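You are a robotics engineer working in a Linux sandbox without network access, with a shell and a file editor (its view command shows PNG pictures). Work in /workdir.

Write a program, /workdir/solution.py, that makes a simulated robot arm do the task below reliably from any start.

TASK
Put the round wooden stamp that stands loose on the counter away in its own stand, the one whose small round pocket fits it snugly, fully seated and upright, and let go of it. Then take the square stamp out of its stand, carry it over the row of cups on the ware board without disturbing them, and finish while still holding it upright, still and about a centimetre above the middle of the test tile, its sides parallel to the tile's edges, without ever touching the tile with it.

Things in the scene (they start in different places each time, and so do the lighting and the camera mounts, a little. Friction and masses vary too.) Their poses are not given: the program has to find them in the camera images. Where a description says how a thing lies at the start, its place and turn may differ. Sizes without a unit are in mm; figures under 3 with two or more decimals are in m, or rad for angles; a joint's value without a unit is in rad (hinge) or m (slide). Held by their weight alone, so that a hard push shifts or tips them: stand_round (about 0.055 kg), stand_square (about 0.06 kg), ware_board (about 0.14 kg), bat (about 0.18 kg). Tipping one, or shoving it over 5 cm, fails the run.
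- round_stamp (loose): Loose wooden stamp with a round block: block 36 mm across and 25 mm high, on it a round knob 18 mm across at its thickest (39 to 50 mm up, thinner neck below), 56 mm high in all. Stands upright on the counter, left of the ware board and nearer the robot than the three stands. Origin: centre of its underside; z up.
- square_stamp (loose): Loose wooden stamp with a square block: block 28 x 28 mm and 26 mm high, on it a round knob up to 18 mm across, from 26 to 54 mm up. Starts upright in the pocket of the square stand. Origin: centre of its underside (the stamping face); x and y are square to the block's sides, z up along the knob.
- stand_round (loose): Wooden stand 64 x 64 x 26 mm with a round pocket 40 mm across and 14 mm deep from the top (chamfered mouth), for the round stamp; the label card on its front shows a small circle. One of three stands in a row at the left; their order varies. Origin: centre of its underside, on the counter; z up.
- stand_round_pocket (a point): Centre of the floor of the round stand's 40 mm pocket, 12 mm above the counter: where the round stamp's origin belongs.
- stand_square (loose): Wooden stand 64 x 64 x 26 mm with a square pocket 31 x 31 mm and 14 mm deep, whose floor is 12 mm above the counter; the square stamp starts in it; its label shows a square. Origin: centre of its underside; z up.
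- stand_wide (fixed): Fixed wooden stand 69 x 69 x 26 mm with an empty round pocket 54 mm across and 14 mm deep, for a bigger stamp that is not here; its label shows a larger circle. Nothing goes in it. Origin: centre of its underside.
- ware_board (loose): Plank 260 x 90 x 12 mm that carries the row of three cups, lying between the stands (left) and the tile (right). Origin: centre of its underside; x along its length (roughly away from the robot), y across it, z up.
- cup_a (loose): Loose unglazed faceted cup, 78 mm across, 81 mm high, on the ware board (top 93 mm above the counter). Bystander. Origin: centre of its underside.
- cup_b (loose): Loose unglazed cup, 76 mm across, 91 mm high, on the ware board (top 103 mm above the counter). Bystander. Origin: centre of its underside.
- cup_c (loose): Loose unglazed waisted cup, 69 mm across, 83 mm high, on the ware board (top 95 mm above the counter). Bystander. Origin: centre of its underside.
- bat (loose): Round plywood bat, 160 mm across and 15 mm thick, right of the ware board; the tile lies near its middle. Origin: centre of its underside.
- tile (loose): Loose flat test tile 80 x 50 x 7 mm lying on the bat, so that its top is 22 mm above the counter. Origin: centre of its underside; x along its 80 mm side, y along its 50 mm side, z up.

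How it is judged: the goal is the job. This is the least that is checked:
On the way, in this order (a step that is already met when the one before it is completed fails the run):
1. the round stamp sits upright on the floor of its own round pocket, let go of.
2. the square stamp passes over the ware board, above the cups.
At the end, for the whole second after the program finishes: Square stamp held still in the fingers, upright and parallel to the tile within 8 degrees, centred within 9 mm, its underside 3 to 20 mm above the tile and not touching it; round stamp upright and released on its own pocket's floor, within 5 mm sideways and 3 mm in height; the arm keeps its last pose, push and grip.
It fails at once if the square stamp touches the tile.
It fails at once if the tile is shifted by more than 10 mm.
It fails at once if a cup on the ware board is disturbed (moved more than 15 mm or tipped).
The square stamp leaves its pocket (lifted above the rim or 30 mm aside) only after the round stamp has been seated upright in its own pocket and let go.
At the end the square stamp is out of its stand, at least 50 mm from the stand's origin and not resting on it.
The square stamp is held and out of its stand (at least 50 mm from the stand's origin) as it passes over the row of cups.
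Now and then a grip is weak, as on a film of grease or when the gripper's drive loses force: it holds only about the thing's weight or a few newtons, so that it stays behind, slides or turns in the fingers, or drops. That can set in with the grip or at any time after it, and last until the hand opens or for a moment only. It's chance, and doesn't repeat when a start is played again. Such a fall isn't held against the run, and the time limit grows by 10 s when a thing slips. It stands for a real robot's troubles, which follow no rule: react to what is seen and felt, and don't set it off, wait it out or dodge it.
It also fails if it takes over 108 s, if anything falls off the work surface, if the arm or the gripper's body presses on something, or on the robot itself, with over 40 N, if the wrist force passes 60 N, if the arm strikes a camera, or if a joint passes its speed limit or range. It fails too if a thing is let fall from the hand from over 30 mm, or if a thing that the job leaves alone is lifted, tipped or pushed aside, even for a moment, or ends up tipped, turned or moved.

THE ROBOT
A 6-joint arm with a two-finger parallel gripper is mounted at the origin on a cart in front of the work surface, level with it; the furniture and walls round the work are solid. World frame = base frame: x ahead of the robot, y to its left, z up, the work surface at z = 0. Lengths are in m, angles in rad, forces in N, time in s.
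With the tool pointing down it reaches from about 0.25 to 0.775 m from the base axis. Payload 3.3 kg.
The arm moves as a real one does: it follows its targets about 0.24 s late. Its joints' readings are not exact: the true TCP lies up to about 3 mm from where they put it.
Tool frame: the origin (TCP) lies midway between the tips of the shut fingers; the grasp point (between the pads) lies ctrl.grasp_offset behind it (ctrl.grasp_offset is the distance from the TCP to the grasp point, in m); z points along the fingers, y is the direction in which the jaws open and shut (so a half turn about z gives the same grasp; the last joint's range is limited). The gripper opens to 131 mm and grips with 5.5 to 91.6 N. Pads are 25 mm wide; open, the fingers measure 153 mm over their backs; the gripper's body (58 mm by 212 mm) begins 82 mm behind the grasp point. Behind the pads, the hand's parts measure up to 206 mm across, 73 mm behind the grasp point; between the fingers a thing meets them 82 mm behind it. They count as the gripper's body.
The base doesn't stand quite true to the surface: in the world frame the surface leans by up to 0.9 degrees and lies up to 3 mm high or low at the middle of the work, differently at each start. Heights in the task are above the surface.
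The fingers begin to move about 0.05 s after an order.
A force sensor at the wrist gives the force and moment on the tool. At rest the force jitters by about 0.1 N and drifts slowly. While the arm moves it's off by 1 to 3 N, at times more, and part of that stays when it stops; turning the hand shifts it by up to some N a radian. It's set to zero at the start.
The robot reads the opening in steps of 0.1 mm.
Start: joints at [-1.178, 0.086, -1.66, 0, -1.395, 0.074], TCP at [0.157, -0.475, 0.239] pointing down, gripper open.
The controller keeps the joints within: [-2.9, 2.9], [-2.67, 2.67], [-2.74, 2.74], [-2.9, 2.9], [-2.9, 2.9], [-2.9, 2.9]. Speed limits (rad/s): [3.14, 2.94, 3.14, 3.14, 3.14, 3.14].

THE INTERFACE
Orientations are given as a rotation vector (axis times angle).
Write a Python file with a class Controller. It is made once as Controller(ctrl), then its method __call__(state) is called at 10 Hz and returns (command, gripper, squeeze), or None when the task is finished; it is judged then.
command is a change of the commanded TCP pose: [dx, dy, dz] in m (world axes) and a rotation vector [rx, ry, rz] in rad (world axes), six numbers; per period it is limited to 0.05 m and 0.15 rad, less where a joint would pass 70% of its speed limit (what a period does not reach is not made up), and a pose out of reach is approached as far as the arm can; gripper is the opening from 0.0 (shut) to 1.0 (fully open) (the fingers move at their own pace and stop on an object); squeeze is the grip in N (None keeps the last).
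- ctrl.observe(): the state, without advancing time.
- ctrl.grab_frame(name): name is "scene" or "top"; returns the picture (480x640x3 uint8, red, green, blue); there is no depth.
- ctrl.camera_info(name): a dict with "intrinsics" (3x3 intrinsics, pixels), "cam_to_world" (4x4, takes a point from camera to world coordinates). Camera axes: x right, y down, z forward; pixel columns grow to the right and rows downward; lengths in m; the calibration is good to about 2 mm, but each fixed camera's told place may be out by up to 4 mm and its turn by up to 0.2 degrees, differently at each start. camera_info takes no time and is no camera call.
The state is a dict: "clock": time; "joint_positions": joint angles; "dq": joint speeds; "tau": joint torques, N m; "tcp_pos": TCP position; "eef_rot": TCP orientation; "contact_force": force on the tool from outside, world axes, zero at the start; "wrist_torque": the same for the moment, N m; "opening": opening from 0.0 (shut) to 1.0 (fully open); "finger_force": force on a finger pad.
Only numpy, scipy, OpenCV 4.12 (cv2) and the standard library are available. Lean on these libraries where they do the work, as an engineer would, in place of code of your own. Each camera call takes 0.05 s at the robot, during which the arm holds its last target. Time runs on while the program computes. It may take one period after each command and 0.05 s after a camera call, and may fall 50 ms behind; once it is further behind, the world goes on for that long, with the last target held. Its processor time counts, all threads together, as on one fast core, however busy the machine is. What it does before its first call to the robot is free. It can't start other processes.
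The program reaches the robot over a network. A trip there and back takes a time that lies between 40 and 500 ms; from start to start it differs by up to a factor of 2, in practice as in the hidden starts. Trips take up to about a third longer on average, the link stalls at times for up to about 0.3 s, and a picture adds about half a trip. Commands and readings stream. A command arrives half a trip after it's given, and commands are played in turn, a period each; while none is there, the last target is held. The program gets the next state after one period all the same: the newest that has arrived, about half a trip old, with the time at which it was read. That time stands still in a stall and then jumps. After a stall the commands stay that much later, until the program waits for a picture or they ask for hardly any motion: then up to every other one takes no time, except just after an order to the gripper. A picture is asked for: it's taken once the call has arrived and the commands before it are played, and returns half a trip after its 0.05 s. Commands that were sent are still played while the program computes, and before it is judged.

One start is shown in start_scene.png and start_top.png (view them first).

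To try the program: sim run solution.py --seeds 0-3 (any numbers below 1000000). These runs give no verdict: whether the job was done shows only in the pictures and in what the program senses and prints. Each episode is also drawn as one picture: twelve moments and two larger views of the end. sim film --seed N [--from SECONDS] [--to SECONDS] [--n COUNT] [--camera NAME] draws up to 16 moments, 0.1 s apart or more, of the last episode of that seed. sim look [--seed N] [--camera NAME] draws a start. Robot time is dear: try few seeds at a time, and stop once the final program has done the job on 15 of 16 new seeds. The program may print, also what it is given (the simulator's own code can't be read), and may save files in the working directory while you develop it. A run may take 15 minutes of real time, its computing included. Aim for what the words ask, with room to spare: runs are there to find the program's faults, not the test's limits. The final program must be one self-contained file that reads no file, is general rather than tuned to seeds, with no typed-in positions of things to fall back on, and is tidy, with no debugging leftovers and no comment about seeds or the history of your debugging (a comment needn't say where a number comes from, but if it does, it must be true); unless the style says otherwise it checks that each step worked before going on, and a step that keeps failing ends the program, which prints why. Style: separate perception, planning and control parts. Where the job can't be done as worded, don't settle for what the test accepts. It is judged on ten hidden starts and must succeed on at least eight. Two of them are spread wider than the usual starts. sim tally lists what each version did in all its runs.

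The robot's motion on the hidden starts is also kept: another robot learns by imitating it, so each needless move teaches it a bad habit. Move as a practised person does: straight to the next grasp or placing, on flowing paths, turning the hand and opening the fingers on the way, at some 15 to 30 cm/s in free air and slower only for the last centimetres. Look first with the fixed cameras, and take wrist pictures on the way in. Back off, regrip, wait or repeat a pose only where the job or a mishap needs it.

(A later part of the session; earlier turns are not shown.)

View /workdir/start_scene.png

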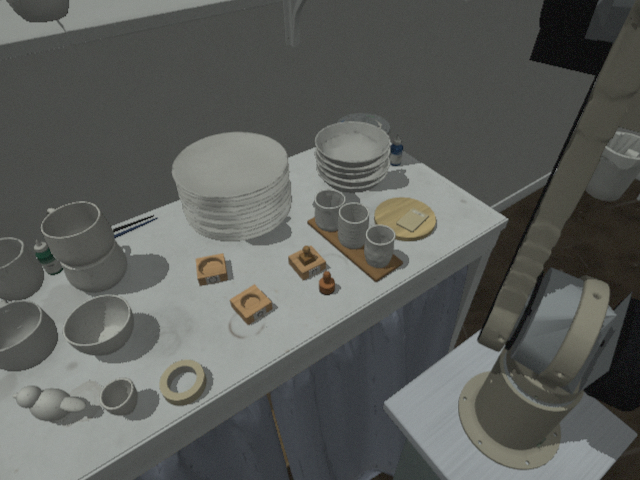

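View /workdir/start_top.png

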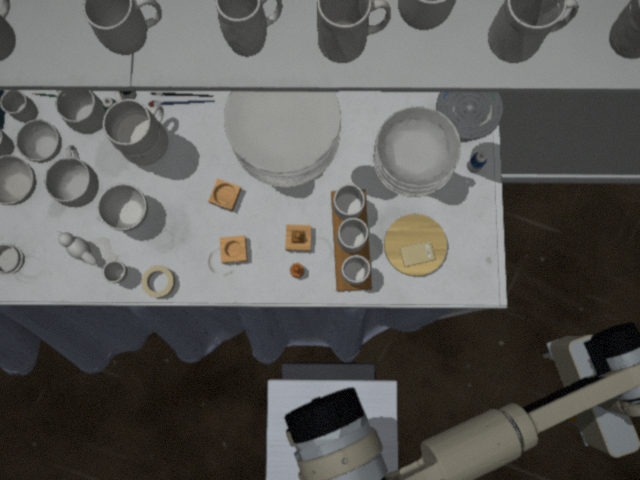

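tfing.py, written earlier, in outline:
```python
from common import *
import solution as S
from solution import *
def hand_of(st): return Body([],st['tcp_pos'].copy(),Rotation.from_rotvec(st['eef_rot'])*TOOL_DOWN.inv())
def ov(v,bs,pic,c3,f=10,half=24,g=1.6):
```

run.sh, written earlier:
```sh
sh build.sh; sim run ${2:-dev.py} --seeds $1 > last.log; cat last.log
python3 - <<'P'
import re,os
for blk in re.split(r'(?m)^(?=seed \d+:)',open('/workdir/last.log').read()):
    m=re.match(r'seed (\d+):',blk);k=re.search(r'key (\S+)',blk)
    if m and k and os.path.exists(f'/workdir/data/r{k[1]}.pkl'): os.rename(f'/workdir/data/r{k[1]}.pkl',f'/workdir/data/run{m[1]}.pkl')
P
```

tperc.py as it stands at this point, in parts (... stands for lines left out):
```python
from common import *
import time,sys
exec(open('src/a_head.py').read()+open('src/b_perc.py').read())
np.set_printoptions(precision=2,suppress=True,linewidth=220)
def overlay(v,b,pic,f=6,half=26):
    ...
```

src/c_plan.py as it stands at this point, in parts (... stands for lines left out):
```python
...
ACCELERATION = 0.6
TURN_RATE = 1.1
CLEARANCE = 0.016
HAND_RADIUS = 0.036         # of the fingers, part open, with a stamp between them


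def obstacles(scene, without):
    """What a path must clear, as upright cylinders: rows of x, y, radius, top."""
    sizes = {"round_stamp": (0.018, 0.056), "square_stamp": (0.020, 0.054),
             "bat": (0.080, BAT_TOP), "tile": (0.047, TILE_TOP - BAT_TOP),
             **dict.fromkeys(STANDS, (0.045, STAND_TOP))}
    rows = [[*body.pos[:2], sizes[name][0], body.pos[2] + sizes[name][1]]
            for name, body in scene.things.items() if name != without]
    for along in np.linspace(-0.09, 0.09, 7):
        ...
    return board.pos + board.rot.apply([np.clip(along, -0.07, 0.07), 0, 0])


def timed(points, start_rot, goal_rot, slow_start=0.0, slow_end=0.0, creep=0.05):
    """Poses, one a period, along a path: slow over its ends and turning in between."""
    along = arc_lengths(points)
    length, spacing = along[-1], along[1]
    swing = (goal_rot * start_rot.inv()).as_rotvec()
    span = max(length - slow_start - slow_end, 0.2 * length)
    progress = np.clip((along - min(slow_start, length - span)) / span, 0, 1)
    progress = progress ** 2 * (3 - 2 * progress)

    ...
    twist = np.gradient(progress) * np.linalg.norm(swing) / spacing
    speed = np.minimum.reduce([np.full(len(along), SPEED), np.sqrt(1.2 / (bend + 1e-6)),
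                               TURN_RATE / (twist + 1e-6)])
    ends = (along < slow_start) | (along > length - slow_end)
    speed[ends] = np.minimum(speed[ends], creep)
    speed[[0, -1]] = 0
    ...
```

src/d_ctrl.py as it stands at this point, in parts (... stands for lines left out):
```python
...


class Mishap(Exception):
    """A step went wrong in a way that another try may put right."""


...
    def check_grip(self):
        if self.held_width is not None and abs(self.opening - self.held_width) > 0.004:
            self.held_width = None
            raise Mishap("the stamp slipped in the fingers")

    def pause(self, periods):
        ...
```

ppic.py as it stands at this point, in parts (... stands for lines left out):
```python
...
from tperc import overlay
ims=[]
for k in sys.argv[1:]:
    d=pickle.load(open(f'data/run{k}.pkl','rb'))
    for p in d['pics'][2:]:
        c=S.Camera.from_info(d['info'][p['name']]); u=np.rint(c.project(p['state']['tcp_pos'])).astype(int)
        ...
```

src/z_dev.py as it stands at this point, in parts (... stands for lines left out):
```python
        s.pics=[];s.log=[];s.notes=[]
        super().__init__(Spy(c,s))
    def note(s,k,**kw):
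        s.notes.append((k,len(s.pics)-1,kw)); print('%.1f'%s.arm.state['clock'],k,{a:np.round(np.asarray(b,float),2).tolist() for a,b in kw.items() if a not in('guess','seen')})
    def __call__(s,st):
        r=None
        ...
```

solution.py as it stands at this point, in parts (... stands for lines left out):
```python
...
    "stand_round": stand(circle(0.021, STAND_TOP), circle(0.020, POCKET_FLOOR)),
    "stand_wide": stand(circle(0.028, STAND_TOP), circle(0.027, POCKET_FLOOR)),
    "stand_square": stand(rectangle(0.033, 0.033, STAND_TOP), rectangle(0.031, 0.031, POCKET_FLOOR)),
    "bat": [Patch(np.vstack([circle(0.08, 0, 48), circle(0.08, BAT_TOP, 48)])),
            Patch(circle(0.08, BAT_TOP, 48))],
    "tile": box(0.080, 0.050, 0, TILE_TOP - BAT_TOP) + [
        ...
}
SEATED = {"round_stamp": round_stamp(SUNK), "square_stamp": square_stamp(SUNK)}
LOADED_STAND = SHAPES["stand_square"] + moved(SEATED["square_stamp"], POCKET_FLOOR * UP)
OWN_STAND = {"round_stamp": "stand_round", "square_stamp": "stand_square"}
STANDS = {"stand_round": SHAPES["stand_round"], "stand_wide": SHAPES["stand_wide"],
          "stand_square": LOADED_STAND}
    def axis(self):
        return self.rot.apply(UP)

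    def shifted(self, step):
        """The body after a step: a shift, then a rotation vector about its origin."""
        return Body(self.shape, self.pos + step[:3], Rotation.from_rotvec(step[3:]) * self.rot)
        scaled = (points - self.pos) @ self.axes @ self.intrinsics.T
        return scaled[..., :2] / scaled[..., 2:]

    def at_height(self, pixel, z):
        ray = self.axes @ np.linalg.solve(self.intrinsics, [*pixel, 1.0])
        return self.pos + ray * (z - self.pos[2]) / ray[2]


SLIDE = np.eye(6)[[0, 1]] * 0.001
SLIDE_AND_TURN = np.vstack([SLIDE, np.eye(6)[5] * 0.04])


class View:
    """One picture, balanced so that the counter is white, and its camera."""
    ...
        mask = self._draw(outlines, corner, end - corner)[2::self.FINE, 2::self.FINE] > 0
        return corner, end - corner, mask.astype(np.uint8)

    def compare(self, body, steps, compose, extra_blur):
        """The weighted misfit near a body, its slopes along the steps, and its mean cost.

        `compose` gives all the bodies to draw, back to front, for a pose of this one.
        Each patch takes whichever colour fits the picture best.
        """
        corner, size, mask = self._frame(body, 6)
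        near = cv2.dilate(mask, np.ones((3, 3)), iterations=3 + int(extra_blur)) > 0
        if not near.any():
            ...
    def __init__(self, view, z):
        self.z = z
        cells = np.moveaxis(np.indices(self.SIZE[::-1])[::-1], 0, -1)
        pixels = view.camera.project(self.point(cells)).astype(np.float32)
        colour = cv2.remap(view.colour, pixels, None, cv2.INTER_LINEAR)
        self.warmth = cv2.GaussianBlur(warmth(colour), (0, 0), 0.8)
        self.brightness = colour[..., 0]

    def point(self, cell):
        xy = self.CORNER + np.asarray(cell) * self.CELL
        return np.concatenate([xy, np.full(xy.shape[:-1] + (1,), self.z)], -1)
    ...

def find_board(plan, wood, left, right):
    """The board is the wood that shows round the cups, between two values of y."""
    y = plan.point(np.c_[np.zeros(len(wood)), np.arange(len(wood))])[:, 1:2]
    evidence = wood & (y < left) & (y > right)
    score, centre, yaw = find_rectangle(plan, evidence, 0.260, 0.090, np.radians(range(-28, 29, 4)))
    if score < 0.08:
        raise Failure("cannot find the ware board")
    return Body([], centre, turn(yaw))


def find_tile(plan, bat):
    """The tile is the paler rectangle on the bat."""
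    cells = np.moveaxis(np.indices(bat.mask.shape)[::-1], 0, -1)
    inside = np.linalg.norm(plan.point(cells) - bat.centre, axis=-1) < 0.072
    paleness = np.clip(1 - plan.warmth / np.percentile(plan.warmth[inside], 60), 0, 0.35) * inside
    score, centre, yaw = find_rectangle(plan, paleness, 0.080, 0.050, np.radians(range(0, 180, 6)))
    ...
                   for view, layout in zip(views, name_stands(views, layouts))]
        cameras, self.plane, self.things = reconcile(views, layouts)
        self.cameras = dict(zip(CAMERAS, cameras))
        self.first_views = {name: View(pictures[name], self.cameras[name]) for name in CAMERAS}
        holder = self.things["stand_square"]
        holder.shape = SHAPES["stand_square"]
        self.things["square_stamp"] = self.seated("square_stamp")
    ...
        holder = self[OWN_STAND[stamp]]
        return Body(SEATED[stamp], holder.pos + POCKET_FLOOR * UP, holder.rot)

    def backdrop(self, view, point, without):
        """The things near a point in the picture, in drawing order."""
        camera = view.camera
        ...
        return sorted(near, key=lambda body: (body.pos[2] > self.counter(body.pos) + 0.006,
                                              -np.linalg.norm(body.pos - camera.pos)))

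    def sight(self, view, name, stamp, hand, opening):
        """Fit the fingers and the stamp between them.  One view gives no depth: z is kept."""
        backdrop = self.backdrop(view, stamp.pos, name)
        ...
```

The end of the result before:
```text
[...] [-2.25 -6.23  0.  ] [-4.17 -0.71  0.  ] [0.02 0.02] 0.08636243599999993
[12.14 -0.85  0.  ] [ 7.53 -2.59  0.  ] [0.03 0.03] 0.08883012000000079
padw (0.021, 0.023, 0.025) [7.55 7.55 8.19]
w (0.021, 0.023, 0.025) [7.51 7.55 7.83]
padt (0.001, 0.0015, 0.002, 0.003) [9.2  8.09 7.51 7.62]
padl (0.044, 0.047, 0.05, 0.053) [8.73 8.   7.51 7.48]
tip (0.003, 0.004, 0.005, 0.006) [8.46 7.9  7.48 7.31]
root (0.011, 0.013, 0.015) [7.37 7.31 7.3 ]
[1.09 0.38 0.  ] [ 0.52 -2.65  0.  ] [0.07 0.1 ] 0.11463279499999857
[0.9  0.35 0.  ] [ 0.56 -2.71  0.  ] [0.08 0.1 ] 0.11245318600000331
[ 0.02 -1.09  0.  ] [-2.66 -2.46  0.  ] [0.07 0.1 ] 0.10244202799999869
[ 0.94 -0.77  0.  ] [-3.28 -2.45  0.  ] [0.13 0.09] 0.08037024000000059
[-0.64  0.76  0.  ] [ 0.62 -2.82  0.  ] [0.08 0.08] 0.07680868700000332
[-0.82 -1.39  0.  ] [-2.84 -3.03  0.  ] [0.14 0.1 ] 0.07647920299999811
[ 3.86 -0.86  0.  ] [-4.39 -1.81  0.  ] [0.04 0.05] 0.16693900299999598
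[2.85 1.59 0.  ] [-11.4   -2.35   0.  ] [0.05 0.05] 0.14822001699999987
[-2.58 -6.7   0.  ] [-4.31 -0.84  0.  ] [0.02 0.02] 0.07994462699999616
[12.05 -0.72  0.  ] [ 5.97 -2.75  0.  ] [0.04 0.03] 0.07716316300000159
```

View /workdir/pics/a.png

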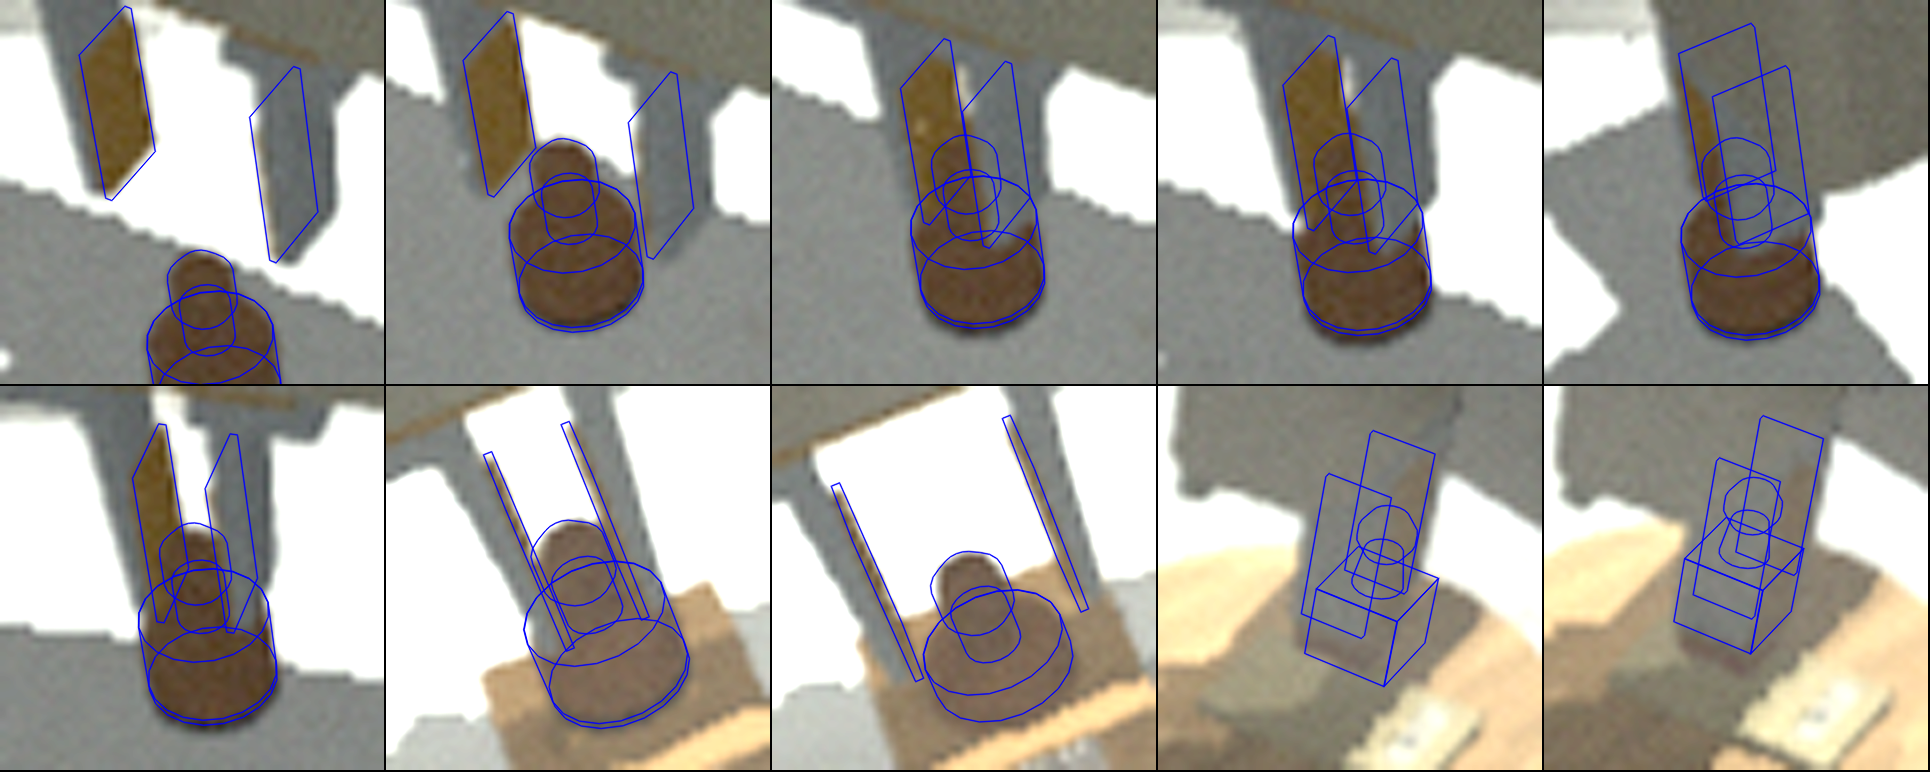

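```bash
cd /workdir; python3 - <<'E'
s=open('src/b_perc.py').read()
a=s.index("FD=dict");b=s.index("SUNK =")
s=s[:a]+'''def hand_parts(opening, eye):
    """The pads, and the hand's far and near parts as seen from `eye`, in the hand's frame.

    That frame has its origin at the TCP, z up along the fingers and y along the jaws.
    """
    def slab(side, inner, tip, root, length):
        section = ((inner, 0), (tip, 0), (root, length), (inner, length))
        return Patch(np.array([[x, side * (opening / 2 + y), z]
                               for x in (-0.0115, 0.0115) for y, z in section]))

    near = 1 if eye[1] > 0 else -1
    pads = {side: slab(side, 0.0, 0.002, 0.002, 0.051) for side in (-1, 1)}

    def finger(side):
        parts = [slab(side, 0.002, 0.006, 0.013, 0.090), pads[side]]
        return parts if side * eye[1] < opening / 2 else parts[::-1]

    housing = Patch(np.vstack([rectangle(0.058, 0.212, z) for z in (0.0935, 0.160)]))
    return list(pads.values()), finger(-near), finger(near) + [housing]


'''+s[b:]
s=s.replace('''    def shifted(self, step):''','''    @property
    def tilt(self):
        return np.arccos(np.clip(self.axis[2], -1, 1))

    def point(self, local):
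        return self.pos + self.rot.apply(local)

    def shifted(self, step):''')
s=s.replace('''    def at_height(''','''    def across(self, point):
        """The level direction across the line of sight to a point, and that along it."""
        sight = turn(heading(point - self.pos))
        return sight.apply([0, 1, 0]), sight.apply([1, 0, 0])

    def at_height(''')
s=s.replace('''np.eye(6)[5] * 0.04])
''','''np.eye(6)[5] * 0.04])
FREE = np.diag([0.001] * 3 + [0.05] * 3)
''')
s=s.replace('''def compare(self, body, steps, compose, extra_blur):''','''def compare(self, body, steps, compose, extra_blur, region=None):''').replace("corner, size, mask = self._frame(body, 6)","corner, size, mask = self._frame(region or body, 6)")
s=s.replace('''        Each patch takes whichever colour fits the picture best.
''','''        Each patch takes whichever colour fits the picture best.  If another body is
        given as `region`, the comparison is made near that one instead.
''')
s=s.replace('''return Body([], centre, turn(yaw))''','''return Body(SHAPES["board"], centre, turn(yaw))''')
s=s.replace('''    "bat": [Patch''','''    "board": box(0.260, 0.090, 0, 0.012),
    "bat": [Patch''')
a=s.index("    def backdrop(")
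s=s[:a]+'''    def support(self, point):
        """The height of what a stamp would rest on at a point."""
        for name, radius in (("stand_round", 0.008), ("stand_wide", 0.014), ("stand_square", 0.006)):
            offset = self[name].rot.inv().apply(point - self[name].pos)[:2]
            if np.abs(offset).max() < 0.032:
                sunk = np.linalg.norm(offset) < radius
                return self[name].pos[2] + (POCKET_FLOOR if sunk else STAND_TOP)
        on_bat = np.linalg.norm((point - self["bat"].pos)[:2]) < 0.080
        return self.counter(point) + (BAT_TOP if on_bat else 0.0)

    def backdrop(self, view, point, without):
        """The things near a point in the picture, in drawing order."""
        camera = view.camera
        near = [body for name, body in self.things.items() if name not in without and
                np.linalg.norm(camera.project(body.pos) - camera.project(point)) < 60]
        return sorted(near, key=lambda body: (body.pos[2] > self.counter(body.pos) + 0.006,
                                              -np.linalg.norm(body.pos - camera.pos)))

    def sight(self, view, name, stamp, hand, opening):
        """Fit the fingers and the stamp between them in one view.

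        One view gives no depth, so the stamp keeps its height and the hand moves only
        across the line of sight.  Returns both, and how clearly the stamp shows.
        """
        backdrop = self.backdrop(view, stamp.pos, [name])
        pads, far, near = hand_parts(opening, hand.rot.inv().apply(view.camera.pos - hand.pos))
        sideways = np.r_[view.camera.across(hand.pos)[0], 0, 0, 0][None] * 0.001

        def compose(hand, *stamps):
            return backdrop + [replace(hand, shape=far), *stamps, replace(hand, shape=near)]

        hand = replace(hand, shape=pads)
        for blurs in ((2, 1.5, 1), (0.7, 0, 0)):
            hand, _ = fit(hand, sideways, [(view, lambda pose: compose(pose, stamp))], blurs[:2])
            stamp, cost = fit(stamp, SLIDE, [(view, lambda pose: compose(hand, pose))], blurs)
        without = view.compare(stamp, [], lambda _: compose(hand), 0)[2]
        return stamp, hand, without / cost

    def refit_stand(self, view, name, *before):
        """Follow a loose stand that may have been nudged."""
        behind = self.backdrop(view, self[name].pos, [name, *OWN_STAND])
        self.things[name], _ = fit(self[name], SLIDE_AND_TURN,
                                   [(view, lambda pose: [*behind, pose, *before])], (1, 0, 0))

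    def changes(self, view, name):
        """Places where the top view shows wood that was not there at first, largest first."""
        before = self.first_views["top"].colour
        change = cv2.GaussianBlur(np.abs(view.colour - before).max(axis=2), (0, 0), 1.0)
        plan = Plan(view, 0.020)
        new = (plan.resample(change) > 0.15) & (plan.warmth > 0.6 * view.wood)
        new &= plan.brightness > 0.1
        blobs = plan.blobs(cv2.morphologyEx(new.astype(np.uint8), cv2.MORPH_OPEN, np.ones((4, 4))))
        other, = (self[stamp] for stamp in OWN_STAND if stamp != name)
        blobs = [blob for blob in blobs if blob.length < 0.09 and
                 np.linalg.norm((blob.centre - other.pos)[:2]) > 0.025]
        return [blob.centre for blob in sorted(blobs, key=lambda blob: -blob.mask.sum())]

    def search(self, views, name):
        """Find a stamp that has gone astray, however it lies, with the arm out of the way."""
        places = self.changes(views[0], name)[:2]
        last = self[name].point(0.02 * UP)
        if all(np.linalg.norm((place - last)[:2]) > 0.02 for place in places):
            places.append(last)
        found = [self._best_pose(views, name, place) for place in places]
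        clarity, stamp = max(found, key=lambda pair: pair[0])
        print('search',[(round(c,2),b.pos,np.degrees(b.tilt)) for c,b in found])
        if clarity < 1.25:
            raise Failure(f"the {name} is lost from sight")
        if stamp.tilt < 0.2:
            stamp.rot = turn(stamp.yaw)
            if abs(stamp.pos[2] - self.support(stamp.pos)) < 0.006:
                stamp.pos[2] = self.support(stamp.pos)
        self.things[name] = stamp

    def _best_pose(self, views, name, place):
        """The stamp's best-fitting pose near a place, and how clearly it shows there."""
        floor = self.support(place)
        region = Body(cylinder(0.036, 0, 0.050), np.r_[place[:2], floor])
        backdrops = [[self.board] + self.backdrop(view, place, [name]) for view in views]
        shots = [(view, lambda pose, behind=behind: behind + [self._showing(name, pose)])
                 for view, behind in zip(views, backdrops)]

        def cost(pose):
            return sum(view.compare(pose, [], compose, 0, region)[2] for view, compose in shots)

        def guess(yaw, tilt, height):
            rot = turn(yaw) * Rotation.from_rotvec([0, tilt, 0])
            middle = views[0].camera.at_height(views[0].camera.project(place), floor + height)
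            return Body(SHAPES[name], middle - rot.apply(0.022 * UP), rot)

        headings = np.arange(8) * np.pi / 4
        guesses = [guess(yaw, 0, 0.022) for yaw in (0, np.pi / 4)]
        guesses += [guess(yaw, np.pi / 2, BLOCK_WIDTH[name] / 2) for yaw in headings]
        if floor > self.counter(place) + 0.005:
            guesses += [guess(yaw, 0.5, 0.026) for yaw in headings]
        guesses = sorted((fit(pose, SLIDE_AND_TURN, shots, (2, 1))[0] for pose in guesses), key=cost)
        best = min((fit(pose, FREE, shots, (1.5, 1, 0.7, 0, 0, 0))[0] for pose in guesses[:3]),
                   key=cost)
        without = sum(view.compare(best, [], lambda _, behind=behind: behind, 0, region)[2]
                      for view, behind in zip(views, backdrops))
        return without / cost(best), best

    def _showing(self, name, stamp):
        """A stamp without the part of it that a pocket hides."""
        rim = self.counter(stamp.pos) + STAND_TOP
        in_stand = any(np.linalg.norm((stamp.pos - self[s].pos)[:2]) < 0.014 for s in STANDS)
        hidden = np.clip(rim - stamp.pos[2], 0, SUNK) if in_stand and stamp.tilt < 0.6 else 0.0
        return replace(stamp, shape=STAMP_SHAPE[name](hidden)) if hidden > 0.003 else stamp


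'''
s=s.replace('''OWN_STAND = {''','''STAMP_SHAPE = {"round_stamp": round_stamp, "square_stamp": square_stamp}
BLOCK_WIDTH = {"round_stamp": 0.036, "square_stamp": 0.028}
OWN_STAND = {''')
s=s.replace('''        pixels = view.camera.project(self.point(cells)).astype(np.float32)
        colour = cv2.remap(view.colour, pixels, None, cv2.INTER_LINEAR)
''','''        self.points = self.point(cells)
        self.pixels = view.camera.project(self.points).astype(np.float32)
        colour = self.resample(view.colour)
''').replace('''    def point(self, cell):''','''    def resample(self, picture):
        return cv2.remap(picture, self.pixels, None, cv2.INTER_LINEAR)

    def point(self, cell):''')
s=s.replace('''    cells = np.moveaxis(np.indices(bat.mask.shape)[::-1], 0, -1)
    inside = np.linalg.norm(plan.point(cells) -''','''    inside = np.linalg.norm(plan.points -''').replace('''    y = plan.point(np.c_[np.zeros(len(wood)), np.arange(len(wood))])[:, 1:2]
''','''    y = plan.points[..., 1]
''')
s=s.replace("""        self.first_views = {name: View(pictures[name], self.cameras[name]) for name in CAMERAS}
""","""        self.first_top = views[0].colour
""").replace('''        before = self.first_views["top"].colour
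''','').replace("view.colour - before","view.colour - self.first_top")
open('src/b_perc.py','w').write(s)

s=open('src/c_plan.py').read()
s=s.replace('''def timed(points, start_rot, goal_rot, slow_start=0.0, slow_end=0.0, creep=0.05):
    """Poses, one a period, along a path: slow over its ends and turning in between."""''','''def timed(points, start_rot, goal_rot, steady=(0.0, 0.0), slow=(0.0, 0.0), creep=0.05):
    """Poses, one a period, along a path.

    `steady` gives the lengths at its start and end over which the hand does not turn,
    `slow` those over which it keeps below the speed `creep`.
    """''')
s=s.replace("length - slow_start - slow_end","length - sum(steady)").replace("min(slow_start, length","min(steady[0], length").replace("(along < slow_start) | (along > length - slow_end)","(along < slow[0]) | (along > length - slow[1])")
s=s.replace('''    length, spacing = along[-1], along[1]
''','''    length, spacing = along[-1], along[1]
    if length < 1e-4:
        return [(points[-1], goal_rot)]
''')
s+='''def hand_points(opening):
    """Points on the fingers, the housing and the wrist, in the hand's frame."""
    fingers = [[x, side * y, z] for x in (-0.0125, 0.0125) for side in (-1, 1)
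               for y in (opening / 2, opening / 2 + 0.009) for z in (0.0, 0.03, 0.06)]
    housing = [[x, y, z] for x in (-0.029, 0.029) for y in np.linspace(-0.106, 0.106, 9)
               for z in (0.086, 0.125, 0.165)]
    return np.vstack([fingers, housing, circle(0.045, 0.21), circle(0.05, 0.26), circle(0.10, 0.31)])


def intrusion(scene, name, hand, opening):
    """How deep a hand pose reaches into the known things, and into the wares beyond them."""
    points = hand.point(hand_points(opening))
    blocks = obstacles(scene, name)
    blocks = blocks[np.linalg.norm(blocks[:, :2] - hand.pos[:2], axis=1) > 0.03]
    inside = blocks[:, 2] - np.linalg.norm(points[:, None, :2] - blocks[:, :2], axis=2)
    known = np.minimum(inside, blocks[:, 3] - points[:, 2:]).max()
    far, left = np.max([scene[stand].pos[:2] for stand in STANDS], axis=0) + 0.045
    beyond = np.maximum(points[:, 0] - max(far, scene.board.pos[0] + 0.11), points[:, 1] - left)
    return max(known, 0.0), max(np.minimum(beyond, WARES_TOP - points[:, 2]).max(), 0.0)


def within_wrist_range(hand):
    """Whether a hand pose keeps the wrist clear of its limits and of lying straight."""
    outward = turn(heading(hand.pos))
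    return (abs(wrap(hand.yaw - heading(hand.pos), 2 * np.pi)) < 1.9 and
            hand.axis @ outward.apply([1, 0, 0]) > -0.3)


@dataclass
class Grasp:
    hand: Body
    width: float        # of the part that is gripped
    rights: bool        # whether the stamp must first be stood up and gripped anew

    @property
    def opening(self):
        return self.width + (0.020 if self.rights else 0.026)


def plan_grasp(scene, name, preferred_yaw):
    """The best of the ways to grip a stamp as it stands or lies."""
    stamp = scene[name]
    if name == "square_stamp":
        jaws = sorted(stamp.rot.apply([[1, 0, 0], [0, 1, 0]]), key=lambda jaw: abs(jaw[2]))
        jaws = jaws[:2 if stamp.tilt < 0.2 else 1]
    elif stamp.tilt < 0.2:
        jaws = [turn(preferred_yaw + yaw).apply([0, 1, 0]) for yaw in np.arange(8) * np.pi / 8]
    else:
        jaws = [np.cross(UP, stamp.axis) / np.sin(stamp.tilt)]

    options = []
    for jaw in [side * jaw for jaw in jaws for side in (1, -1)]:
        level = turn(heading(jaw) - np.pi / 2)
        along = level.inv().apply(stamp.axis)
        lean = np.arctan2(along[0], along[2])
        for limit in (0.6, 0.45, 0.3, 0.15, 0.0):
            pitch = np.clip(lean, -limit, limit)
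            rot = level * Rotation.from_rotvec([0, pitch, 0])
            if abs(lean - pitch) < 0.05:
                height, width = UPRIGHT_GRIP[name]
                grasp = Grasp(Body([], stamp.point(height * UP), rot), width, False)
            else:
                tips = stamp.point(0.018 * UP) - rot.apply(0.005 * UP)
                tips[2] = max(tips[2], scene.counter(tips) + 0.004 + 0.0125 * abs(np.sin(pitch)))
                grasp = Grasp(Body([], tips, rot), BLOCK_WIDTH[name], True)
            if within_wrist_range(grasp.hand):
                known, beyond = intrusion(scene, name, grasp.hand, grasp.opening)
                awkward = abs(wrap(level.as_rotvec()[2] - preferred_yaw, 2 * np.pi))
                options.append((300 * known + 20 * beyond + 3 * abs(lean - pitch) + awkward / 3,
                                known, grasp))
    _, known, grasp = min(options, key=lambda option: option[0])
    if known > 0.010:
        raise Failure(f"the {name} lies where the hand cannot get at it")
    return grasp


def plan_set_down(scene, name, hand, held):
    """A hand pose that stands the held stamp on a free piece of the counter nearby.

    A stamp held crosswise is left a little short of upright, and rocks onto its base.
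    """
    along = held.axis
    lean = np.arctan2(along[0], along[2])
    pitch = -np.sign(lean) * max(abs(lean) - 0.3, 0.0) if abs(lean) > 0.1 else -lean
    edge = BLOCK_WIDTH[name] / 2 * abs(np.sin(lean + pitch))
    blocks = obstacles(scene, name)
    left = max(scene[stand].pos[1] for stand in STANDS)
    spots = np.mgrid[-0.08:0.081:0.02, scene["bat"].pos[1]:left:0.02].reshape(2, -1).T
    spots[:, 0] += scene.board.pos[0]
    room = (np.linalg.norm(spots[:, None] - blocks[:, :2], axis=2) - blocks[:, 2]).min(axis=1)
    options = []
    for spot, free in zip(spots[room > 0.025], room[room > 0.025]):
        base = np.r_[spot, scene.counter(spot) + edge]
        for swing in np.arange(-5, 7) * np.pi / 6 if abs(pitch) > 0.1 else (0.0, -0.8, 0.8):
            rot = turn(hand.yaw + swing) * Rotation.from_rotvec([0, pitch, 0])
            pose = Body([], base - rot.apply(held.pos), rot)
            if within_wrist_range(pose):
                known, beyond = intrusion(scene, name, pose, 0.056)
                options.append((300 * known + 100 * beyond + 0.15 * abs(swing) - 20 * min(free, 0.05)
                                + 4 * np.linalg.norm(spot - hand.pos[:2]), known, pose))
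    if not options or min(options, key=lambda option: option[0])[1] > 0.003:
        raise Failure(f"there is no room to stand the {name}")
    return min(options, key=lambda option: option[0])[2]


'''
s=s.replace('''between them


def obstacles''','''between them
WARES_TOP = 0.16            # allowed for the pots and plates that stand round the work

# The fingertips' height on an upright stamp, and the width gripped: the round stamp
# is held by its knob, the square one by the top of its block, which squares it to the jaws.
UPRIGHT_GRIP = {"round_stamp": (0.033, 0.018), "square_stamp": (0.017, 0.028)}


def obstacles''')
open('src/c_plan.py','w').write(s)
E
cat > src/d_ctrl.py <<'E'
# ----------------------------------------------------------------------------
# Control: the arm
# ----------------------------------------------------------------------------

FULL_OPENING = 0.131
TOOL_DOWN = Rotation.from_rotvec([np.pi, 0, 0])
BUMP_FORCE = 28.0
WEAK_GRIP = 4.0             # below this finger force a stamp is not carried on


class Mishap(Exception):
    """A step went wrong in a way that another try may put right."""


class Arm:
    """Plays motions as generators of commands, and watches the grip meanwhile.

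    Orientations are those of the hand's frame: z up along the fingers, y along the jaws.
    """

    def __init__(self, state):
        self.state = state
        self.pos, self.rot = self.measured_pos, self.measured_rot
        self.width = self.opening
        self.squeeze = 20.0
        self.held_width = None      # the opening to watch, while something is held
        self.least_force = 0.0      # the finger force to watch, likewise

    @property
    def measured_pos(self):
        return np.array(self.state["tcp_pos"])

    @property
    def measured_rot(self):
        return Rotation.from_rotvec(self.state["eef_rot"]) * TOOL_DOWN.inv()

    @property
    def opening(self):
        return self.state["opening"] * FULL_OPENING

    @property
    def finger_force(self):
        return self.state["finger_force"]

    @property
    def push(self):
        return self.state["contact_force"][2]

    def step(self, pos, rot):
        command = np.r_[pos - self.pos, (rot * self.rot.inv()).as_rotvec()]
        self.pos, self.rot = pos, rot
        yield command, min(self.width / FULL_OPENING, 1.0), self.squeeze
        self.check_grip()

    def check_grip(self):
        if self.held_width is None:
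            return
        if abs(self.opening - self.held_width) > 0.004:
            self.held_width = None
            raise Mishap("the stamp slipped in the fingers")
        if self.finger_force < self.least_force:
            self.held_width = None
            raise Mishap("the grip went weak")

    def pause(self, periods):
        for _ in range(periods):
            yield from self.step(self.pos, self.rot)

    def follow(self, poses):
        """Play poses.  On a bump, go back to where it was felt."""
        unloaded = np.array(self.state["contact_force"])
        for pos, rot in poses:
            yield from self.step(pos, rot)
            force = np.linalg.norm(self.state["contact_force"])
            if force > max(BUMP_FORCE, np.linalg.norm(unloaded) + 10):
                yield from self.give_way()
                raise Mishap("the hand bumped into something")

    def give_way(self):
        felt = self.measured_pos
        while (distance := np.linalg.norm(felt - self.pos)) > 1e-6:
            yield from self.step(self.pos + (felt - self.pos) * min(0.04 / distance, 1), self.rot)

    def arrive(self, tolerance=0.002):
        """Wait until the readings show the arm at its target; says whether they did."""
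        for _ in range(20):
            if np.linalg.norm(self.measured_pos - self.pos) < tolerance:
                return True
            yield from self.pause(1)
        self.pos, self.rot = self.measured_pos, self.measured_rot
        return False

    def press_down(self, poses, limit):
        """Follow a slow descent to its end, or until something pushes back with `limit`."""
        unloaded = self.push
        for pos, rot in poses + [poses[-1]] * 15:
            yield from self.step(pos, rot)
            short = self.measured_pos[2] - poses[-1][0][2]
            if self.push - unloaded > (limit if short > 0.006 else 2.5):
                yield from self.give_way()
                return
            if short < 0.0015:
                return

    def grip(self, squeeze):
        """Shut the fingers; says whether they came to rest with the force asked for."""
        start = self.width
        self.width, self.squeeze = 0.0, squeeze
        firm = still = 0
        for _ in range(25):
            before, clock = self.opening, self.state["clock"]
            yield from self.pause(1)
            if self.state["clock"] > clock and self.opening < start - 0.004:
                still = still + 1 if abs(self.opening - before) < 0.0005 else 0
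                firm = firm + 1 if self.finger_force > 0.85 * squeeze else 0
            if (firm >= 2 and still >= 1) or still >= 4:
                break
        return firm >= 2

    def release(self, width):
        self.held_width, self.width = None, width
        yield from self.pause(3)


# ----------------------------------------------------------------------------
# Control: the job
# ----------------------------------------------------------------------------

SQUEEZE = {"round_stamp": 16.0, "square_stamp": 30.0}
TRIES = 5
HOVER = 0.012               # the square stamp's final height above the tile


class Controller:
    def __init__(self, ctrl):
        self.ctrl = ctrl
        self.arm = None
        self.scene = None
        self.lookout = None         # a hand pose that leaves both cameras a clear view
        self.bias = np.zeros(3)     # a point as the cameras place it, less where the arm does
        self.held = None            # the stamp in the hand's frame
        self.gripped_at = None      # the commanded pose at the last grip
        self.job = self.run()

    def __call__(self, state):
        if self.arm is None:
            self.arm = Arm(state)
        self.arm.state = state
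        try:
            return next(self.job, None)
        except Failure as failure:
            print(f"Stopped: {failure}.")
            return None

    def run(self):
        cameras = {name: Camera.from_info(self.ctrl.camera_info(name)) for name in CAMERAS}
        self.scene = Scene({name: self.ctrl.grab_frame(name) for name in CAMERAS}, cameras)
        self.lookout = self.hand()
        yield from self.persist("round_stamp", self.seat_round)
        yield from self.persist("square_stamp", self.present_square)
        print("Done: the round stamp is seated and the square stamp is held above the tile.")

    def persist(self, name, deliver):
        """Take a stamp and deliver it, recovering from mishaps a few times."""
        for attempt in range(TRIES):
            try:
                if attempt:
                    yield from self.recover(name)
                yield from self.take(name)
                yield from deliver()
                return
            except Mishap as mishap:
                print(f"{self.arm.state['clock']:.1f} s, {name}: {mishap}.")
        raise Failure(f"the {name} could not be handled in {TRIES} tries")

    # Looking and moving, in the cameras' frame.

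    def look(self, camera="scene", shade=0.5):
        picture = self.ctrl.grab_frame(camera)
        self.arm.state = self.ctrl.observe()
        self.arm.check_grip()
        return View(picture, self.scene.cameras[camera], shade)

    def hand(self):
        return Body([], self.arm.measured_pos + self.bias, self.arm.measured_rot)

    def carried(self):
        """The held stamp where the arm's readings put it."""
        hand = self.hand()
        return Body(self.held.shape, hand.point(self.held.pos), hand.rot * self.held.rot)

    def hand_for(self, origin, rot):
        """The hand pose that brings the held stamp's origin to a point."""
        return Body([], origin - rot.apply(self.held.pos), rot)

    def travel(self, name, goal, rise, drop, slow_end=0.0, hang=None):
        """Move in an arch to a hand pose; `name` is the stamp in hand or to be gripped."""
        arm = self.arm
        start = arm.pos + self.bias
        via = None
        if self.held is not None:
            via = board_crossing(self.scene.board, start, goal.pos)
            hang = hang or np.linalg.norm(self.held.pos)
        path = arch(start, goal.pos, rise, drop, hang or 0.0, obstacles(self.scene, name), via)
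        slow = (min(rise, 0.012), slow_end)
        yield from arm.follow(timed(path - self.bias, arm.rot, goal.rot, (rise, drop), slow))

    def line(self, goal, speed, slow_end=np.inf):
        path = respaced(np.array([self.arm.pos, goal.pos - self.bias]))
        return timed(path, self.arm.rot, goal.rot, slow=(0.0, slow_end), creep=speed)

    def check_held(self, name, level_share, level_limit):
        """Look at the held stamp and correct where it and the hand are taken to be.

        The picture cannot tell further away from higher up: `level_share` of such an
        offset, up to `level_limit`, counts as distance and the rest as height.
        """
        yield from self.arm.pause(3)
        view = self.look()
        hand, expected = self.hand(), self.carried()
        stamp, fingers, clarity = self.scene.sight(view, name, expected, hand, self.arm.opening)
        across, along = view.camera.across(expected.pos)
        offset = stamp.pos - expected.pos
        self.note('held',guess=expected,seen=(stamp,fingers),clarity=clarity,along=offset@along*1e3,across=offset@across*1e3,fingers=(fingers.pos-hand.pos)@across*1e3,h=self.held.pos*1e3)
        hand_offset = fingers.pos - hand.pos
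        if np.linalg.norm(hand_offset) < 0.010:
            self.bias = self.bias + hand_offset
        if clarity > 1.2:
            sight = expected.pos - view.camera.pos
            level = np.clip(level_share * offset @ along, -level_limit, level_limit)
            origin = stamp.pos - sight * (offset @ along - level) / (sight @ along)
            self.held.pos = hand.rot.inv().apply(origin - self.hand().pos)

    # The steps.

    def take(self, name):
        """Grip a stamp upright, standing it up first if it has fallen over."""
        scene = self.scene
        yaw = np.clip(heading(scene[OWN_STAND[name]].pos - scene.cameras["scene"].pos), -0.26, 0.26)
        grasp = plan_grasp(scene, name, yaw)
        yield from self.pick(name, grasp)
        if grasp.rights:
            yield from self.set_down(name, 0.06)
            yield from self.find(name)
            grasp = plan_grasp(scene, name, yaw)
            if grasp.rights:
                raise Mishap("the stamp did not stay standing")
            yield from self.pick(name, grasp)

    def pick(self, name, grasp):
        arm, stamp = self.arm, self.scene[name]
        arm.width = grasp.opening
        start = arm.pos + self.bias
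        if np.linalg.norm((start - grasp.hand.pos)[:2]) < 0.010:
            yield from arm.follow(self.line(grasp.hand, 0.05, 0.008))
        else:
            knobs = self.scene.support(start) + 0.062
            drop = 0.080 if grasp.rights else stamp.pos[2] + 0.060 - grasp.hand.pos[2]
            yield from self.travel(name, grasp.hand, max(knobs - start[2], 0.0), drop, 0.008)
        yield from arm.pause(2)
        for _ in range(3):
            firm = yield from arm.grip(SQUEEZE[name])
            self.note('grip',firm=firm,w=arm.opening*1e3,f=arm.finger_force,F=arm.state['contact_force'],err=(self.hand().pos-grasp.hand.pos)*1e3)
            if abs(arm.opening - grasp.width) > 0.004:
                yield from arm.release(grasp.opening)
                raise Mishap("the fingers missed their place on the stamp")
            if firm:
                break
            print(f"{arm.state['clock']:.1f} s, {name}: weak grip, gripping again.")
            yield from self.reopen(grasp.opening)
        else:
            raise Mishap("the grip stays weak")
        hand = self.hand()
        origin = hand.rot.inv().apply(stamp.pos - hand.pos) * [1, 0, 1]
        rot = hand.rot.inv() * stamp.rot if grasp.rights else Rotation.identity()
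        self.held = Body(SHAPES[name], origin, rot)
        self.gripped_at = Body([], arm.pos + self.bias, arm.rot)
        arm.held_width, arm.least_force = arm.opening, WEAK_GRIP

    def reopen(self, width):
        yield from self.arm.release(width)
        for _ in range(12):
            if self.arm.opening > width - 0.003:
                break
            yield from self.arm.pause(1)

    def seat_round(self):
        arm, scene, name = self.arm, self.scene, "round_stamp"
        rot = turn(self.hand().yaw)

        def above_floor(height):
            return self.hand_for(scene.seated(name).pos + height * UP, rot)

        leaving = max(scene.support(scene[name].pos) - scene.counter(scene[name].pos), 0.0)
        yield from self.travel(name, above_floor(SUNK + 0.008), 0.015 + leaving, 0.003)
        arm.least_force = 0.0
        for _ in range(3):
            yield from self.check_held(name, 0.65, 0.0035)
            corners = [arm.pos + self.bias] + [above_floor(h).pos for h in (SUNK + 0.004, -0.002)]
            path = rounded(corners, 0.002) - self.bias
            yield from arm.press_down(timed(path, rot, rot, slow=(0, np.inf), creep=0.02), 14.0)
            height = self.carried().pos[2] - scene.seated(name).pos[2]
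            self.note('pressed',height=height*1e3,F=arm.state['contact_force'])
            if height < 0.006:
                break
            print(f"{arm.state['clock']:.1f} s, {name}: caught on the rim, aiming again.")
            self.held.pos[2] += SUNK - height
            yield from arm.follow(self.line(above_floor(SUNK + 0.008), 0.05))
        else:
            raise Mishap("the stamp does not enter its pocket")

        self.held = None
        scene.things[name] = scene.seated(name)
        yield from arm.release(0.040)
        view = self.look()
        scene.refit_stand(view, "stand_round", scene[name])
        stamp, _, clarity = scene.sight(view, name, scene.seated(name), self.hand(), arm.opening)
        miss = np.linalg.norm(stamp.pos - scene.seated(name).pos)
        self.note('seated',guess=scene.seated(name),seen=(stamp,scene['stand_round']),clarity=clarity,miss=(stamp.pos - scene.seated(name).pos)*1e3,moved=(scene.seated(name).pos-scene[name].pos)*1e3)
        if miss > 0.005 or clarity < 1.2:
            raise Mishap("the stamp is not seated")
        scene.things[name] = scene.seated(name)

    def present_square(self):
        arm, scene, name = self.arm, self.scene, "square_stamp"
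        top = scene["tile"].pos + (TILE_TOP - BAT_TOP) * UP
        broadside = heading(top - scene.cameras["scene"].pos)
        preferred = broadside + np.clip(self.hand().yaw - broadside, -0.15, 0.15)
        rot = turn(square_to(scene["tile"].yaw, preferred))
        yield from self.travel(name, self.hand_for(top + 0.055 * UP, rot), 0.020, 0.005)
        yield from self.check_held(name, 0.4, 0.003)
        yield from arm.follow(self.line(self.hand_for(top + HOVER * UP, rot), 0.04, 0.012))
        if not (yield from arm.arrive()):
            raise Mishap("the arm did not reach its place above the tile")

    # Recovery.

    def recover(self, name):
        """Get the stamp out of the hand safely, and find where it is."""
        arm = self.arm
        arm.held_width = None
        if self.held is not None:
            if np.linalg.norm(arm.pos + self.bias - self.gripped_at.pos) < 0.016:
                yield from arm.follow(self.line(self.gripped_at, 0.05))
                yield from arm.pause(2)
                self.held = None
                yield from self.reopen(arm.opening + 0.026)
                return
            yield from arm.arrive(0.004)
            if arm.opening > 0.008:
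                arm.held_width, arm.least_force = arm.opening, 0.0
                yield from self.set_down(name, 0.010)
            self.held = None
        yield from self.find(name)

    def set_down(self, name, rise):
        """Stand the held stamp on the counter and let go of it."""
        arm = self.arm
        goal = plan_set_down(self.scene, name, self.hand(), self.held)
        lowest = goal.pos - 0.003 * UP
        if name == "square_stamp" and arm.opening < 0.022:
            lowest = lowest + 0.015 * UP
        slid = 0.008 if goal.tilt > 0.2 else 0.022
        yield from self.travel(name, replace(goal, pos=lowest + slid * UP), rise,
                               0.06 if goal.tilt > 0.2 else 0.010, 0.005, hang=0.050)
        yield from arm.arrive(0.003)
        arm.least_force = 0.0
        yield from arm.press_down(self.line(replace(goal, pos=lowest), 0.018), 3.0)
        base = self.carried().pos
        self.scene.things[name] = Body(SHAPES[name], np.r_[base[:2], self.scene.counter(base)],
                                       turn(goal.yaw))
        self.held = None
        yield from arm.release(BLOCK_WIDTH[name] + 0.024)

    def find(self, name):
        """Check that the stamp is where it was left; failing that, make room and search."""
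        arm, scene = self.arm, self.scene
        start = arm.pos + self.bias
        clear = Body([], np.r_[start[:2], max(start[2], scene.support(start) + 0.075)], arm.rot)
        yield from arm.follow(self.line(clear, SPEED))
        arm.width = UPRIGHT_GRIP[name][1] + 0.026
        if scene[name].tilt < 0.2 and clear.tilt < 0.2:
            yield from arm.pause(3)
            if scene.confirm(self.look(), name, self.hand(), arm.opening):
                return
        yield from self.travel(name, self.lookout, 0.04 if clear.tilt > 0.2 else 0.01, 0.0)
        yield from arm.pause(3)
        scene.search([self.look(camera, 0.25) for camera in CAMERAS], name)
E
python3 - <<'E'
s=open('/workdir/src/b_perc.py').read()
s=s.replace('''    def changes(self''','''    def confirm(self, view, name, hand, opening):
        """Whether a stamp plainly stands within a few mm of where it was left; if so, note where."""
        guess = self._showing(name, self[name])
        stamp, _, clarity = self.sight(view, name, guess, hand, opening, with_hand=False)
        print('confirm',clarity,(stamp.pos-guess.pos)*1e3)
        if clarity < 2.0 or np.linalg.norm(stamp.pos - guess.pos) > 0.006:
            return False
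        self.things[name] = stamp
        return True

    def changes(self''')
s=s.replace("def sight(self, view, name, stamp, hand, opening):","def sight(self, view, name, stamp, hand, opening, with_hand=True):")
s=s.replace("            hand, _ = fit(hand, sideways","            if with_hand:\n                hand, _ = fit(hand, sideways")
open('/workdir/src/b_perc.py','w').write(s)
E
cat > ppic.py <<'E'
from tfing import *
import sys,pickle
class U(pickle.Unpickler):
    def find_class(s,m,n): return getattr(S,n) if n in('Body','Patch') else super().find_class(m,n)
def run(k): return U(open(f'data/run{k}.pkl','rb')).load()
def scene_run(d): return Scene({p['name']:p['pic'] for p in d['pics'][:2]},{n:Camera.from_info(d['info'][n]) for n in CAMERAS})
if __name__=='__main__':
  ims=[]
  for k in sys.argv[1:]:
    d=run(k);sc=scene_run(d)
    for kind,i,kw in d['notes']:
        if 'seen' in kw:
            p=d['pics'][i];v=View(p['pic'],sc.cameras['scene']);B=[Body([Patch(*q) for q in b[0]],b[1],Rotation.from_rotvec(b[2])) for b in kw['seen']]
            for bs in([],B):
                im=ov(v,bs,p['pic'],B[0].pos+.03*UP,f=6,half=26,g=1.5);cv2.putText(im,'%s %.1f'%(k,p['state']['clock']),(5,20),0,.6,(0,0,255),2);ims.append(im)
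  sheet(ims,6,'a.png')
E
python3 - <<'E'
s=open('/workdir/src/z_dev.py').read()
s=s.replace("        s.notes.append(","        kw.pop('guess',None)\n        if 'seen' in kw: kw['seen']=[([(q.points,q.normal,q.window) for q in b.shape],b.pos,b.rot.as_rotvec()) for b in kw['seen']]\n        s.notes.append(")
open('/workdir/src/z_dev.py','w').write(s)
E
sh run.sh 7-8
```

```text
seed 7: ran (21.9 s, 0.74 s of it while the program computed)
  peaks (forces smoothed over 0.04 s; joint_speed as a share of its limit): {'wrist_N': 21.56, 'joint_speed': 0.28}
  printed:
    6.0 grip {'firm': 1.0, 'w': 17.3, 'f': 16.0, 'F': [-1.04, 1.08, 7.02], 'err': [0.45, 0.17, 1.39]}
    8.8 held {'clarity': 4.81, 'along': 3.23, 'across': -1.5, 'fingers': -2.02, 'h': [-0.51, -0.0, -34.39]}
    10.8 pressed {'height': 2.23, 'F': [-3.42, -0.42, 15.1]}
    11.8 seated {'clarity': 3.16, 'miss': [1.28, 1.11, 0.0], 'moved': [-0.04, -0.4, 0.0]}
    14.5 grip {'firm': 1.0, 'w': 26.8, 'f': 30.0, 'F': [-2.4, -0.61, 4.87], 'err': [0.36, -0.04, 1.41]}
    18.6 held {'clarity': 3.76, 'along': 3.16, 'across': 0.01, 'fingers': 0.24, 'h': [-0.4, 0.0, -18.41]}
    Done: the round stamp is seated and the square stamp is held above the tile.
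    key 0.2273
seed 8: stopped at 20.67 s: the force at the wrist passed 60 N (20.67 s, 0.35 s of it while the program computed)
  peaks (forces smoothed over 0.04 s; joint_speed as a share of its limit): {'wrist_N': 60.51, 'joint_speed': 0.27}
  printed:
    6.1 grip {'firm': 1.0, 'w': 17.3, 'f': 16.0, 'F': [0.16, -0.31, 7.44], 'err': [0.71, 0.17, 2.07]}
    8.1 held {'clarity': 3.95, 'along': 0.37, 'across': -1.96, 'fingers': -2.34, 'h': [-0.73, -0.0, -35.06]}
    10.1 pressed {'height': -0.32, 'F': [0.35, 0.08, 6.16]}
    11.0 seated {'clarity': 3.49, 'miss': [1.65, 1.34, 0.0], 'moved': [-0.31, -0.15, 0.0]}
    13.6 grip {'firm': 1.0, 'w': 26.8, 'f': 30.0, 'F': [0.69, -1.08, 4.2], 'err': [0.24, -0.01, 1.41]}
    17.9 held {'clarity': 6.03, 'along': 1.18, 'across': 2.66, 'fingers': 1.09, 'h': [-0.27, 0.0, -18.4]}
    18.3 s, square_stamp: the grip went weak.
seed 7 drawn, picture: /workdir/pics/film_27_7.png
seed 8 drawn, picture: /workdir/pics/film_27_8.png
2 run
```

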